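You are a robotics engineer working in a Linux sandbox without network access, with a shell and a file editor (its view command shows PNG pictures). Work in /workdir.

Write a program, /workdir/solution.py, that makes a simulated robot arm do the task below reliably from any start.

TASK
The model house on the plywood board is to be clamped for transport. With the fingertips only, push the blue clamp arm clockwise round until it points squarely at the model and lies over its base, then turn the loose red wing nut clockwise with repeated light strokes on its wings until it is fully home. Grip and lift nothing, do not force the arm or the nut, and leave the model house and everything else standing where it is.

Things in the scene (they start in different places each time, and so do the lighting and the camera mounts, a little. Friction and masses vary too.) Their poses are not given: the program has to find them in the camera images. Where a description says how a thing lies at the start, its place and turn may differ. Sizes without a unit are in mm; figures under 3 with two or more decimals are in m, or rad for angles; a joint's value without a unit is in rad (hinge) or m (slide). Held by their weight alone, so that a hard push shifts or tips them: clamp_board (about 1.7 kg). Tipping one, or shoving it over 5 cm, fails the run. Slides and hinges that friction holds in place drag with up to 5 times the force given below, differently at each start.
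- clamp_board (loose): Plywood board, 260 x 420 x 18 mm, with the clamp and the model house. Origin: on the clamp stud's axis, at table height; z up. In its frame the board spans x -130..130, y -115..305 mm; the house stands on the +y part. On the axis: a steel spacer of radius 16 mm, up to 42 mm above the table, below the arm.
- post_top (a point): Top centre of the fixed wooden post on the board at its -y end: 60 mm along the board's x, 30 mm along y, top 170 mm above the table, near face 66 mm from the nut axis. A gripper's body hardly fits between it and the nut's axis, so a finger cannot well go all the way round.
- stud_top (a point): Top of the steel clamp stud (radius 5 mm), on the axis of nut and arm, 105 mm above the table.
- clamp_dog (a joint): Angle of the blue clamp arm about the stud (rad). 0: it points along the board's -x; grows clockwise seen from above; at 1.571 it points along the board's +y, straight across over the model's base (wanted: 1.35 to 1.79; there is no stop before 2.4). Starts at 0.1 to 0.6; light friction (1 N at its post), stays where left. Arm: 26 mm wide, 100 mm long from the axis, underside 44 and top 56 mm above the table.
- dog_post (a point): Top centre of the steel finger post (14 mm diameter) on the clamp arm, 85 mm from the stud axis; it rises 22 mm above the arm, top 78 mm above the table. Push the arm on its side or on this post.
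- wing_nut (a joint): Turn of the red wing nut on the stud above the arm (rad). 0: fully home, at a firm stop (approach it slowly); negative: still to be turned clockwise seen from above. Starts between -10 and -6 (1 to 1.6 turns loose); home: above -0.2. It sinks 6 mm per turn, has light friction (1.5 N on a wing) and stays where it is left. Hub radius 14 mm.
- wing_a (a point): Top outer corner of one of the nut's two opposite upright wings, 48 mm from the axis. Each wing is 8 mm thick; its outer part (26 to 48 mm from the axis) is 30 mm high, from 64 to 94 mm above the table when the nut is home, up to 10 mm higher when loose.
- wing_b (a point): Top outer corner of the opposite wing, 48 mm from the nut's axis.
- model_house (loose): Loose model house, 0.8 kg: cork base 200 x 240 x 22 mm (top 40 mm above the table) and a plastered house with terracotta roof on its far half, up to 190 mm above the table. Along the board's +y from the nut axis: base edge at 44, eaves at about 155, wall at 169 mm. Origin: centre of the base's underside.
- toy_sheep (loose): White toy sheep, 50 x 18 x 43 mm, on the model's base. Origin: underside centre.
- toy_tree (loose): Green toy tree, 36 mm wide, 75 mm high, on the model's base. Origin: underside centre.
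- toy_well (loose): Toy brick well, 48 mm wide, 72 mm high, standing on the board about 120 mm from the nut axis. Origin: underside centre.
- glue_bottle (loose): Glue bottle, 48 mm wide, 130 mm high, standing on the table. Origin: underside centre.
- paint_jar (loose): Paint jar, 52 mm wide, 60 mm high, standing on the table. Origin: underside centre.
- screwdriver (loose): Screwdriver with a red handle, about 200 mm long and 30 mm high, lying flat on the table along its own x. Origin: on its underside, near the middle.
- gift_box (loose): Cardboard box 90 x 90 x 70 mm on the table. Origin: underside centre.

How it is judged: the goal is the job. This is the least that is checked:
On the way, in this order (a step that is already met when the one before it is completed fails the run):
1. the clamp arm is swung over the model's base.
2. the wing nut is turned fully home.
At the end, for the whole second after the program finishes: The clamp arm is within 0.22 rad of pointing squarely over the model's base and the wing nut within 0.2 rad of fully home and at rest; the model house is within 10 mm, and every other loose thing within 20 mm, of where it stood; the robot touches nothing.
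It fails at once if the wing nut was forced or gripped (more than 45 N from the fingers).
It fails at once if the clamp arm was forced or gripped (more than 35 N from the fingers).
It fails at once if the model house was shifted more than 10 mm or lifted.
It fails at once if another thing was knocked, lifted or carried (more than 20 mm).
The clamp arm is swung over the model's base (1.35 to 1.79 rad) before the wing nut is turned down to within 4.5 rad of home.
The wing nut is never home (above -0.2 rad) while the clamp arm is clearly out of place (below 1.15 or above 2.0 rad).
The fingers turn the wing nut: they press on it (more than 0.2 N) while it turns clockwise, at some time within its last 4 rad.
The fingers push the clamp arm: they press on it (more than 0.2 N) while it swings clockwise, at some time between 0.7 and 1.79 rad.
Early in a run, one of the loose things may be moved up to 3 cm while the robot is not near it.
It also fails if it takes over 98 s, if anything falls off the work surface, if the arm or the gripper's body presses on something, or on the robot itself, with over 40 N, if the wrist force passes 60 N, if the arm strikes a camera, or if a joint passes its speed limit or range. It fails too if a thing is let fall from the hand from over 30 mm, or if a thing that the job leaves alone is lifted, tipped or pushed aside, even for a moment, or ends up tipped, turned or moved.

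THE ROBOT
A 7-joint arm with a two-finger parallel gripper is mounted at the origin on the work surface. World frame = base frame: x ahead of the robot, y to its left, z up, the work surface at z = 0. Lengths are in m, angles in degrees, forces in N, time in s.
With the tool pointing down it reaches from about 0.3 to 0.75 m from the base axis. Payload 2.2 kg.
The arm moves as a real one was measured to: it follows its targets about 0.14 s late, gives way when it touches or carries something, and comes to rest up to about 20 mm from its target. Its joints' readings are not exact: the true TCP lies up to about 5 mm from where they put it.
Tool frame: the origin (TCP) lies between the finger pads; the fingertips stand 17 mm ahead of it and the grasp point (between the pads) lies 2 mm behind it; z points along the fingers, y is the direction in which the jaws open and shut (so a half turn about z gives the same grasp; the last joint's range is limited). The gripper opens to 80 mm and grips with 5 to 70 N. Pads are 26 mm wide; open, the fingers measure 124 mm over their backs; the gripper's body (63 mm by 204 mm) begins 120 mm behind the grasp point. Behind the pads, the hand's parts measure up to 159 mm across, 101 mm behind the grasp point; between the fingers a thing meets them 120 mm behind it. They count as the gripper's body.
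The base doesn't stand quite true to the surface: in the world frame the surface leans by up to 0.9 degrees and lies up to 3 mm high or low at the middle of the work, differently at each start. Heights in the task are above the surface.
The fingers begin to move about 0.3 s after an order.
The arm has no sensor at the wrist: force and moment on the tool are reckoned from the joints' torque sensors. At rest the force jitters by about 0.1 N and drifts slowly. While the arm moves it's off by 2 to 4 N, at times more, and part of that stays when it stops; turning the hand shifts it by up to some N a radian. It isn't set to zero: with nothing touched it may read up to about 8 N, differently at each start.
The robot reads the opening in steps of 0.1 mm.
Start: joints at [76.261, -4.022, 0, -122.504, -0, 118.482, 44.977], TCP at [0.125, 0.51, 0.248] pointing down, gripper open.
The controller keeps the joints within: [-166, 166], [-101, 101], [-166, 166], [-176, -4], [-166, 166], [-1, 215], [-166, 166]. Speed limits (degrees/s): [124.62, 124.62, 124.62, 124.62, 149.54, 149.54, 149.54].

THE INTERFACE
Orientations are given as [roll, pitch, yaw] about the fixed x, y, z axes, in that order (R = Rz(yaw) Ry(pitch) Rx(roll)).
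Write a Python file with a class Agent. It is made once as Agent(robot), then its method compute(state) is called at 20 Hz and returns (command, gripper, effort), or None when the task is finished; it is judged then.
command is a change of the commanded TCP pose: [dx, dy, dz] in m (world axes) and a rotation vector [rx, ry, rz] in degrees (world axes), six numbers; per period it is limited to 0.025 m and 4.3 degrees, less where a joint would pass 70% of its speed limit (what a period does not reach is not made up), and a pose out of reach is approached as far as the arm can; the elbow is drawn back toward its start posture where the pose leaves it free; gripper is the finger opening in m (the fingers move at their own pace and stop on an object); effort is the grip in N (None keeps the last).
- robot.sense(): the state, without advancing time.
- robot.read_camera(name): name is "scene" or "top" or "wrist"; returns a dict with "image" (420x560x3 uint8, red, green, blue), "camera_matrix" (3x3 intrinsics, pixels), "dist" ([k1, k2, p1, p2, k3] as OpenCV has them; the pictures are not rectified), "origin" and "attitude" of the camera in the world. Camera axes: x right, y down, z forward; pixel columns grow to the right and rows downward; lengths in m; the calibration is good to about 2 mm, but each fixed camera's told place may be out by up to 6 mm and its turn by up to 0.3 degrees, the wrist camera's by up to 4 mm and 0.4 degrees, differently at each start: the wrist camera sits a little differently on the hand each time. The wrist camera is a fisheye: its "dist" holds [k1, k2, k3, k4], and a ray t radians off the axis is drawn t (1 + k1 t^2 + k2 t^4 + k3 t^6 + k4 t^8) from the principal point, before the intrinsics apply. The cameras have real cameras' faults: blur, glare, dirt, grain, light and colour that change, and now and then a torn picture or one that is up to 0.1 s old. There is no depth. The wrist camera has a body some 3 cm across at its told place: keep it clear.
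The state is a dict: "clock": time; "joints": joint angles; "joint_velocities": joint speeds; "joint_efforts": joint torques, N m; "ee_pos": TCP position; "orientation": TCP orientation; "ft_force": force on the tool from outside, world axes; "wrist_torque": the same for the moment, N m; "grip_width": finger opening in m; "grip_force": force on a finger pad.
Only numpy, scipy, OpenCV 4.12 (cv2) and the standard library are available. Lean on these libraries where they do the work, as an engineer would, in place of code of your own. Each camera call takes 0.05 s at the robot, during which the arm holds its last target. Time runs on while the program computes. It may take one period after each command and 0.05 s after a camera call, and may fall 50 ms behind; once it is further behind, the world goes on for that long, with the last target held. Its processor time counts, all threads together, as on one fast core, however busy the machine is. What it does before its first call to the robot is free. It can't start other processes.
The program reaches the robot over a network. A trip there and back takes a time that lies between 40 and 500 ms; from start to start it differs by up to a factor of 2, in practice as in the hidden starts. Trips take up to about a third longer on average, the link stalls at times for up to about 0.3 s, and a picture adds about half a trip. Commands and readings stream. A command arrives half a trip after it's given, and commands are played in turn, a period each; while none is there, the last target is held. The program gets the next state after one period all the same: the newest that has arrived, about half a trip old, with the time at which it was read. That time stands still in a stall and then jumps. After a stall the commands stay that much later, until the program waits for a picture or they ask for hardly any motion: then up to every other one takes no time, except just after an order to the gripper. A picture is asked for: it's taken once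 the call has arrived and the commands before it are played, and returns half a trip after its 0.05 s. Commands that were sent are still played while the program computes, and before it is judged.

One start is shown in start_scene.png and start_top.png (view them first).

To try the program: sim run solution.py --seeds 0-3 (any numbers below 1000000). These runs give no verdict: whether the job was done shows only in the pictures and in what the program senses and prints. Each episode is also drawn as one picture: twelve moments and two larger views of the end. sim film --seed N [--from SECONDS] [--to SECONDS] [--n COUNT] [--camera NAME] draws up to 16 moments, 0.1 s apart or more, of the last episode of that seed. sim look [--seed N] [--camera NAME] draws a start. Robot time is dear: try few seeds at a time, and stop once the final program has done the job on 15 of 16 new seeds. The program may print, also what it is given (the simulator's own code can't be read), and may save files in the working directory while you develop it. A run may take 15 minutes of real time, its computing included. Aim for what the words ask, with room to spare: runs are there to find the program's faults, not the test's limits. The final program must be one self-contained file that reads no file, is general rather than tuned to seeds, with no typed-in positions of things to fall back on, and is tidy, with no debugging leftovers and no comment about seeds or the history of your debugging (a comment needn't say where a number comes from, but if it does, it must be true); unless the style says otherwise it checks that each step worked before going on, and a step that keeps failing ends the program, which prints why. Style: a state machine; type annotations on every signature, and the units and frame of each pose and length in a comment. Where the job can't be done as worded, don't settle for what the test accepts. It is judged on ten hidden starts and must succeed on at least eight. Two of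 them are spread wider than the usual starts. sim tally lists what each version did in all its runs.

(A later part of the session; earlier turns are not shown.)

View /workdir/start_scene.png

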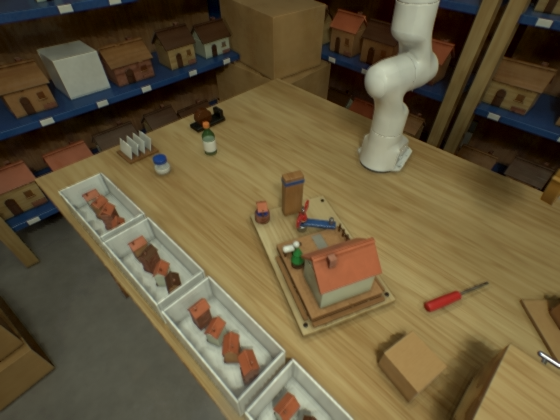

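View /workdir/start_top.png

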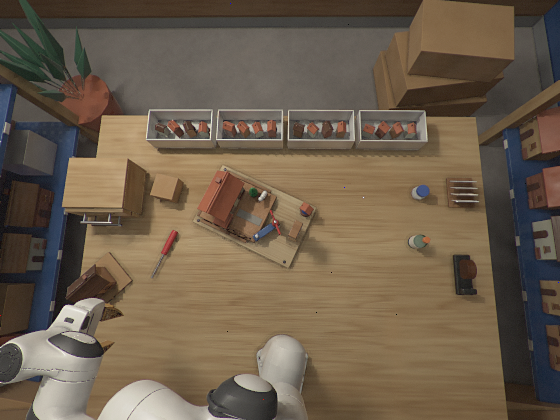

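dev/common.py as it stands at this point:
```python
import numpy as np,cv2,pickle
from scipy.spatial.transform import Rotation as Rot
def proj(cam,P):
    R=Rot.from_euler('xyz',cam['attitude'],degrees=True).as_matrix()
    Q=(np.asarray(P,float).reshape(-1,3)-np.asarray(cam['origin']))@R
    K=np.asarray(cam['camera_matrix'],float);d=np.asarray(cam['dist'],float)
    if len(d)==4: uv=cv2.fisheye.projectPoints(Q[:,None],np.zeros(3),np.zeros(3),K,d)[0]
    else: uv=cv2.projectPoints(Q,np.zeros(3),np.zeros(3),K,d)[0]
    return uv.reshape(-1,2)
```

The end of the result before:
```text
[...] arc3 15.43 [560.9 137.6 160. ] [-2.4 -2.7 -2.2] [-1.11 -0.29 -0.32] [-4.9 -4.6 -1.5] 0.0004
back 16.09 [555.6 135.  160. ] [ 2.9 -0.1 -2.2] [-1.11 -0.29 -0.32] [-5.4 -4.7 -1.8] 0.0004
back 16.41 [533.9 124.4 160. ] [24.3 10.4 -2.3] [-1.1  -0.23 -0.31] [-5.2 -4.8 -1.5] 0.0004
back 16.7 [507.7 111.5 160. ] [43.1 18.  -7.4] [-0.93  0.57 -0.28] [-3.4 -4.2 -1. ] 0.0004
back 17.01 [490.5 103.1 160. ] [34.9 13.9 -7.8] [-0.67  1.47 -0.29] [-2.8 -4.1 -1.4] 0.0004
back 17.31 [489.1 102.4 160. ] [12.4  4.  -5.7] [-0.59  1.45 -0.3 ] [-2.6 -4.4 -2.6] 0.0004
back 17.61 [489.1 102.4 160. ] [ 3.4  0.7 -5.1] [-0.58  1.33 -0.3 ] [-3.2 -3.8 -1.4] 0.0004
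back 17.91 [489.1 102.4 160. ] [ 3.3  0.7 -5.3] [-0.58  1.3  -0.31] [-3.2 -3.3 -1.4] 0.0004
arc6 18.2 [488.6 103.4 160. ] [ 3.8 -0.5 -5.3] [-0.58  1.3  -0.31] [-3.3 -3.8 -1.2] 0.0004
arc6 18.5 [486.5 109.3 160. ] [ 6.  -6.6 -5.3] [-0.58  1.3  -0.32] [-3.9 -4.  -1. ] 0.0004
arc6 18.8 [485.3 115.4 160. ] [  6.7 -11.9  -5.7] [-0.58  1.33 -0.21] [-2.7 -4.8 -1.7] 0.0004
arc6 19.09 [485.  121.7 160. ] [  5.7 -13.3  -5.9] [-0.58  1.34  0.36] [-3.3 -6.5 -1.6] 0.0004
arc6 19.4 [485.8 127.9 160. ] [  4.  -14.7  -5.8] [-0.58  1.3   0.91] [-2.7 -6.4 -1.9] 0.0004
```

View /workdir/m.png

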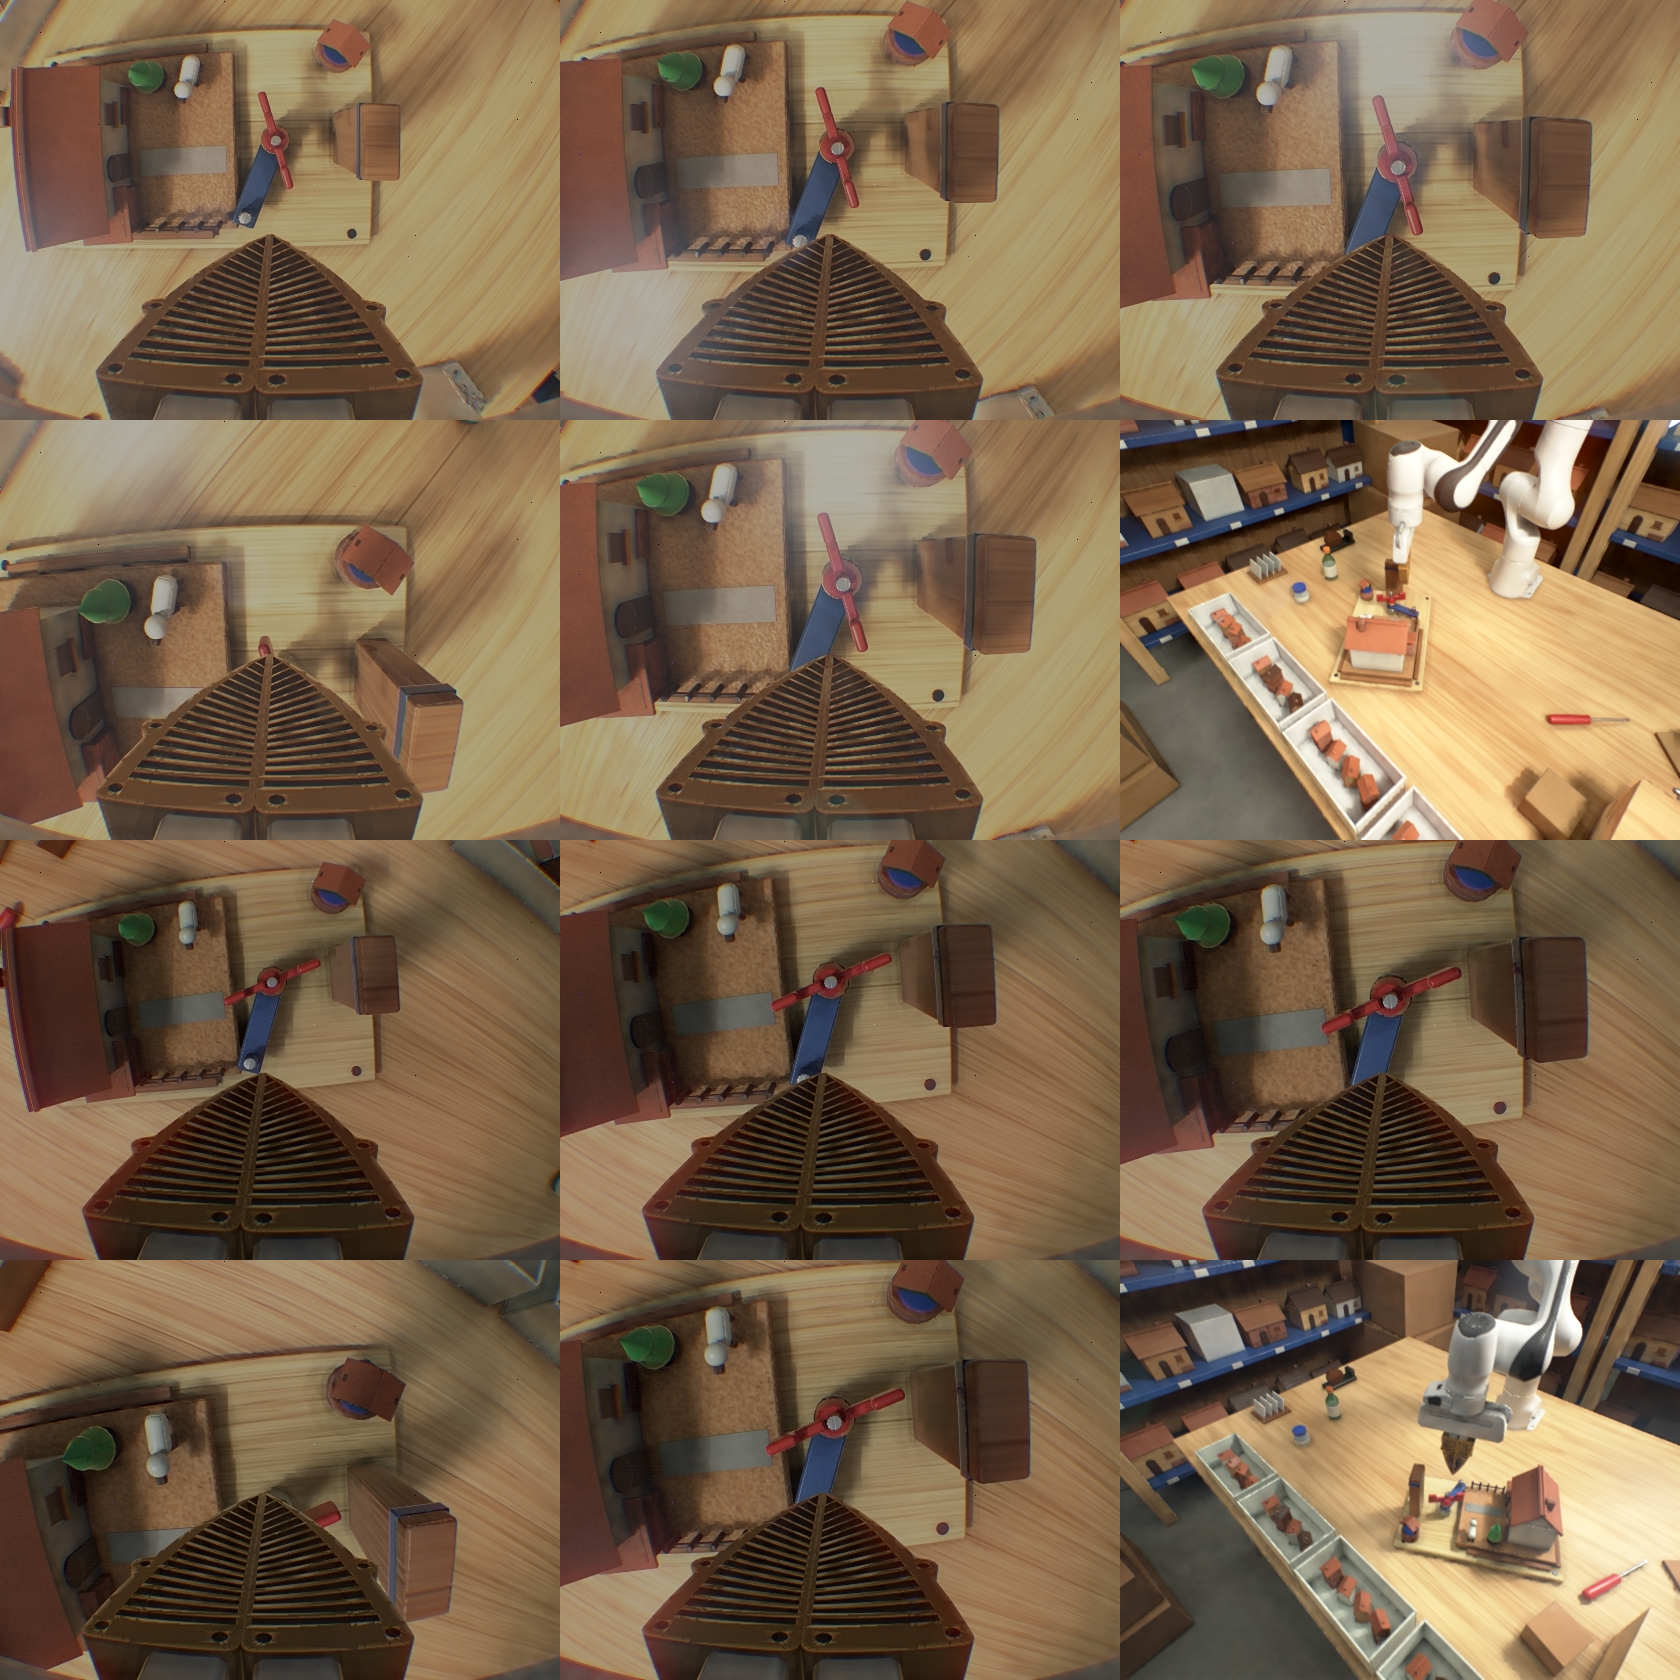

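```bash
cd /workdir; cat > dev/kin.py <<'E'
import numpy as np
from scipy.spatial.transform import Rotation as Rot
DH=[(0,.333,0),(0,0,-90),(0,.316,90),(.0825,0,90),(-.0825,.384,-90),(0,0,90),(.088,0,90)]
def fk(q,L=0.107):
    T=np.eye(4);Z=[];O=[]
    for (a,d,al),t in zip(DH,q):
        ca,sa=np.cos(np.radians(al)),np.sin(np.radians(al));c,s=np.cos(t),np.sin(t)
        T=T@np.array([[c,-s,0,a],[s*ca,c*ca,-sa,-sa*d],[s*sa,c*sa,ca,ca*d],[0,0,0,1]])
        Z.append(T[:3,2]);O.append(T[:3,3])
    p=T[:3,3]+L*T[:3,2];Z=np.array(Z);O=np.array(O)
    R=T[:3,:3]@Rot.from_euler('z',-45,degrees=True).as_matrix()
    return p,R,np.vstack([np.cross(Z,p-O).T,Z.T])
E
cat > dev/plot.py <<'E'
import numpy as np,cv2
def plot(panels,fn,W=1700,H=210):
    out=[];C=[(200,0,0),(0,140,0),(0,0,220),(0,0,0),(200,0,200),(0,170,200)]
    for name,x,ys in panels:
        im=np.full((H,W,3),255,np.uint8);x=np.asarray(x,float);ys=[np.asarray(y,float) for y in ys]
        lo=min(np.nanmin(y) for y in ys);hi=max(np.nanmax(y) for y in ys)+1e-9
        X=lambda v:(50+(v-x.min())/(np.ptp(x)+1e-9)*(W-60));Y=lambda v:(H-15-(v-lo)/(hi-lo)*(H-25))
        def ticks(a,b,n):
            s=10**np.floor(np.log10((b-a)/n));s*=min(k for k in(1,2,5,10) if (b-a)/(s*k)<=n);return np.arange(np.ceil(a/s)*s,b,s)
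        for v in ticks(lo,hi,8): cv2.line(im,(50,int(Y(v))),(W,int(Y(v))),(225,)*3);cv2.putText(im,'%.4g'%(v if abs(v)>1e-9 else 0),(2,int(Y(v))+4),0,.4,(0,0,0))
        for v in ticks(x.min(),x.max(),25): cv2.line(im,(int(X(v)),0),(int(X(v)),H-15),(225,)*3);cv2.putText(im,'%.4g'%v,(int(X(v))-8,H-3),0,.4,(0,0,0))
        for y,c in zip(ys,C):
            ok=np.isfinite(y)
            for seg in np.split(np.arange(len(y)),np.where(np.diff(ok))[0]+1):
                if ok[seg[0]]: cv2.polylines(im,[np.c_[X(x[seg]),Y(y[seg])].astype('i4')],False,c,1,cv2.LINE_AA)
        cv2.putText(im,name,(60,14),0,.5,(0,0,0));out.append(im)
    cv2.imwrite(fn,np.vstack(out))
E
cat > dev/id1.py <<'E'
import sys;sys.path.insert(0,'dev')
from kin import *;from plot import *;import pickle
log,pics=pickle.load(open('data/ex0.pkl','rb'))
st=log[0][1];p,R,J=fk(np.radians(st['joints']));print(R.T@(st['ee_pos']-p),Rot.from_matrix(R).as_euler('xyz',degrees=True))
L=.107+(R.T@(st['ee_pos']-p))[2];print(L)
for k in (100,300,600):
    st=log[k][1];print(fk(np.radians(st['joints']),L)[0]-st['ee_pos'],st['joints'])
E=[];V=[];t=[];Q=[]
for k in range(6,len(log)):
    st=log[k][1];q=np.radians(st['joints']);p,R,J=fk(q,L)
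    pc,yaw=log[k-6][2:4];Rc=Rot.from_euler('xyz',[180,0,yaw],degrees=True).as_matrix()
    e=np.r_[pc-p,Rot.from_matrix(Rc@R.T).as_rotvec()]
    tau=J.T@(np.array([400,400,400,15,15,15])*e)+np.array([40,30,50,25,35,25,10])*(np.linalg.pinv(J)@e)
    E.append(tau);V.append(st['joint_velocities']);t.append(st['clock'])
E=np.array(E)[90:];V=np.array(V)[90:];t=t[90:]
plot([(f'j{j+1} tau, vel/5',t,[np.clip(E[:,j],-6,6),np.clip(V[:,j]/5,-4,4)]) for j in range(7)],'m.png')
E
python3 dev/id1.py
```

View /workdir/m.png

```text
[-1.21674589e-16 -6.77651716e-16  1.88300000e-01] [1.79999926e+02 6.55836824e-02 7.62837235e+01]
0.2953
[-1.66533454e-16 -7.21644966e-16  1.11022302e-16] [  -5.01143778  -22.95651125  -12.20083551 -138.13141122   -6.18230008
  115.05127544   83.58432443]
[-1.11022302e-16 -7.77156117e-16  5.55111512e-17] [ -20.37311412  -10.12802983    0.6097996  -144.00149031   -0.96336456
  132.61114694   76.61702872]
[-2.77555756e-16 -7.49400542e-16 -2.77555756e-17] [ -20.1422986    -9.86532231    0.44166499 -143.93497184   -0.79778618
  132.97731684   76.66510397]
```

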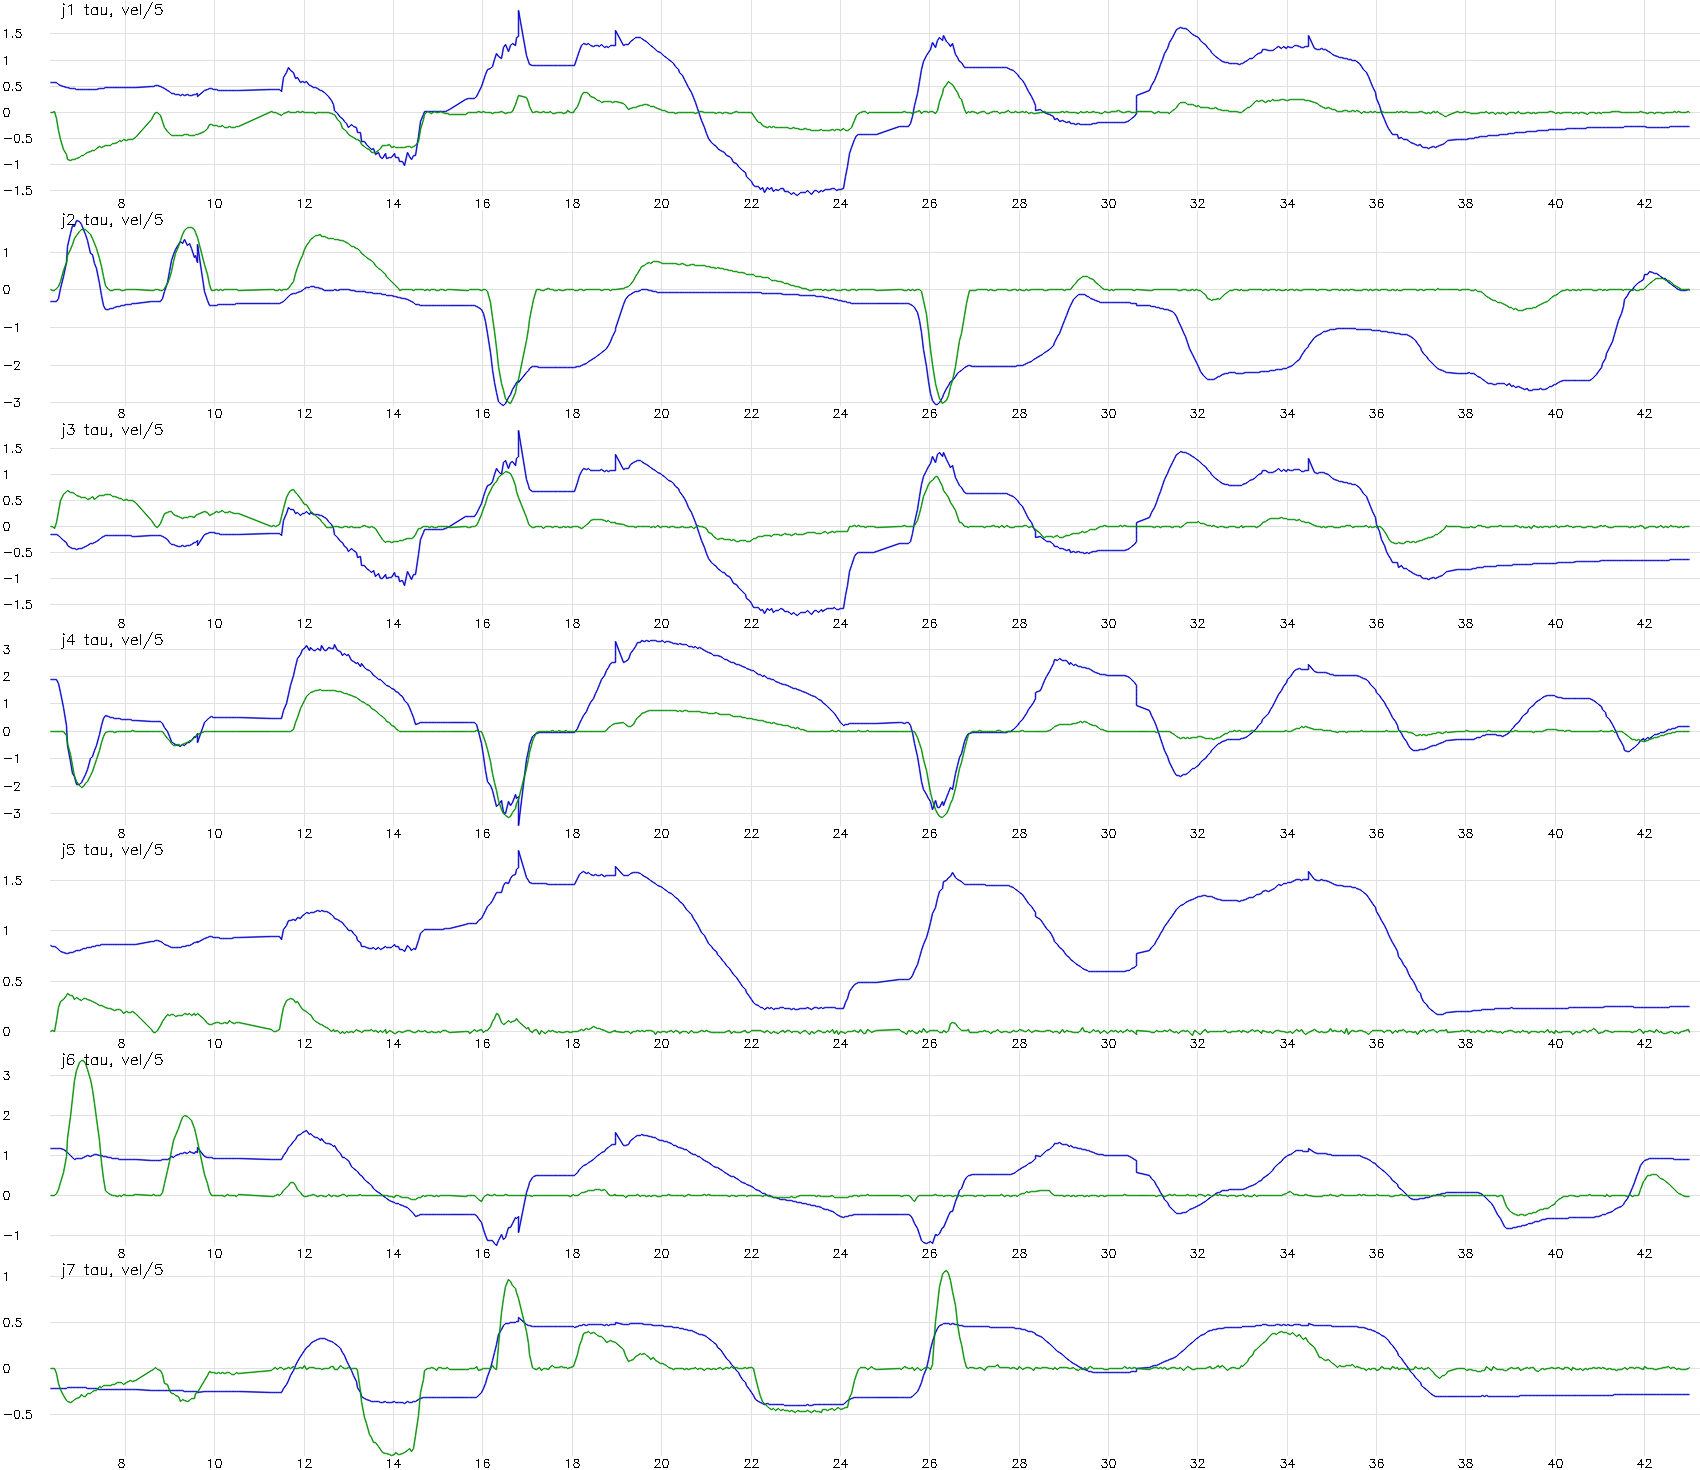

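```bash
cd /workdir; cat > dev/geo.py <<'E'
import sys;sys.path.insert(0,'dev')
from common import *
log,pics=pickle.load(open('data/ex1.pkl','rb'))
c=np.array([l[1]['clock'] for l in log]);print(np.unique(np.round(np.diff(c),2),return_counts=True))
W=[p for p in pics if p[1]=='wrist']
cam,st=W[2][2:];Rt=Rot.from_euler('xyz',st['orientation'],degrees=True).as_matrix()
Rc=Rot.from_euler('xyz',cam['attitude'],degrees=True).as_matrix()
print(Rt.T@(cam['origin']-st['ee_pos']),Rt.T@Rc)
print(proj(cam,st['ee_pos']+np.array([[0,0,.017],[.009,0,.017],[.013,0,.017],[-.013,0,.017]])@Rt.T))
a=cv2.resize(cam['image'][80:330,140:420],None,fx=3,fy=3,interpolation=cv2.INTER_CUBIC)
log,pics=pickle.load(open('data/ex0.pkl','rb'));W=[p for p in pics if p[1]=='wrist']
b=cv2.resize(W[2][2]['image'][80:330,140:420],None,fx=3,fy=3,interpolation=cv2.INTER_CUBIC)
d=[cv2.resize(pickle.load(open(f'data/dump{i}.pkl','rb'))[2][1]['image'][170:420,x:x+280],None,fx=3,fy=3,interpolation=cv2.INTER_CUBIC) for i,x in((0,140),(1,140))]
cv2.imwrite('m.png',np.vstack([np.hstack([a,b]),np.hstack(d)])[...,::-1])
E
python3 dev/geo.py
```

View /workdir/m.png

```text
(array([0.  , 0.01, 0.02, 0.03, 0.04, 0.05, 0.06, 0.07, 0.08, 0.12, 0.41,
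       0.43, 0.47, 0.7 , 0.78, 1.12]), array([  1,   1,   5,  69, 182, 274, 188,  66,   2,   1,   1,   1,   1,
         1,   1,   1]))
[ 0.06631363  0.00633503 -0.16835006] [[ 8.09798650e-05 -9.75172787e-01 -2.21445317e-01]
 [ 9.99999997e-01  8.16156571e-05  6.27918848e-06]
 [ 1.19501113e-05 -2.21445317e-01  9.75172791e-01]]
[[267.66504503 253.57625712]
 [267.50887451 237.56872607]
 [267.44335893 230.30761478]
 [267.90902297 275.82359256]]
```

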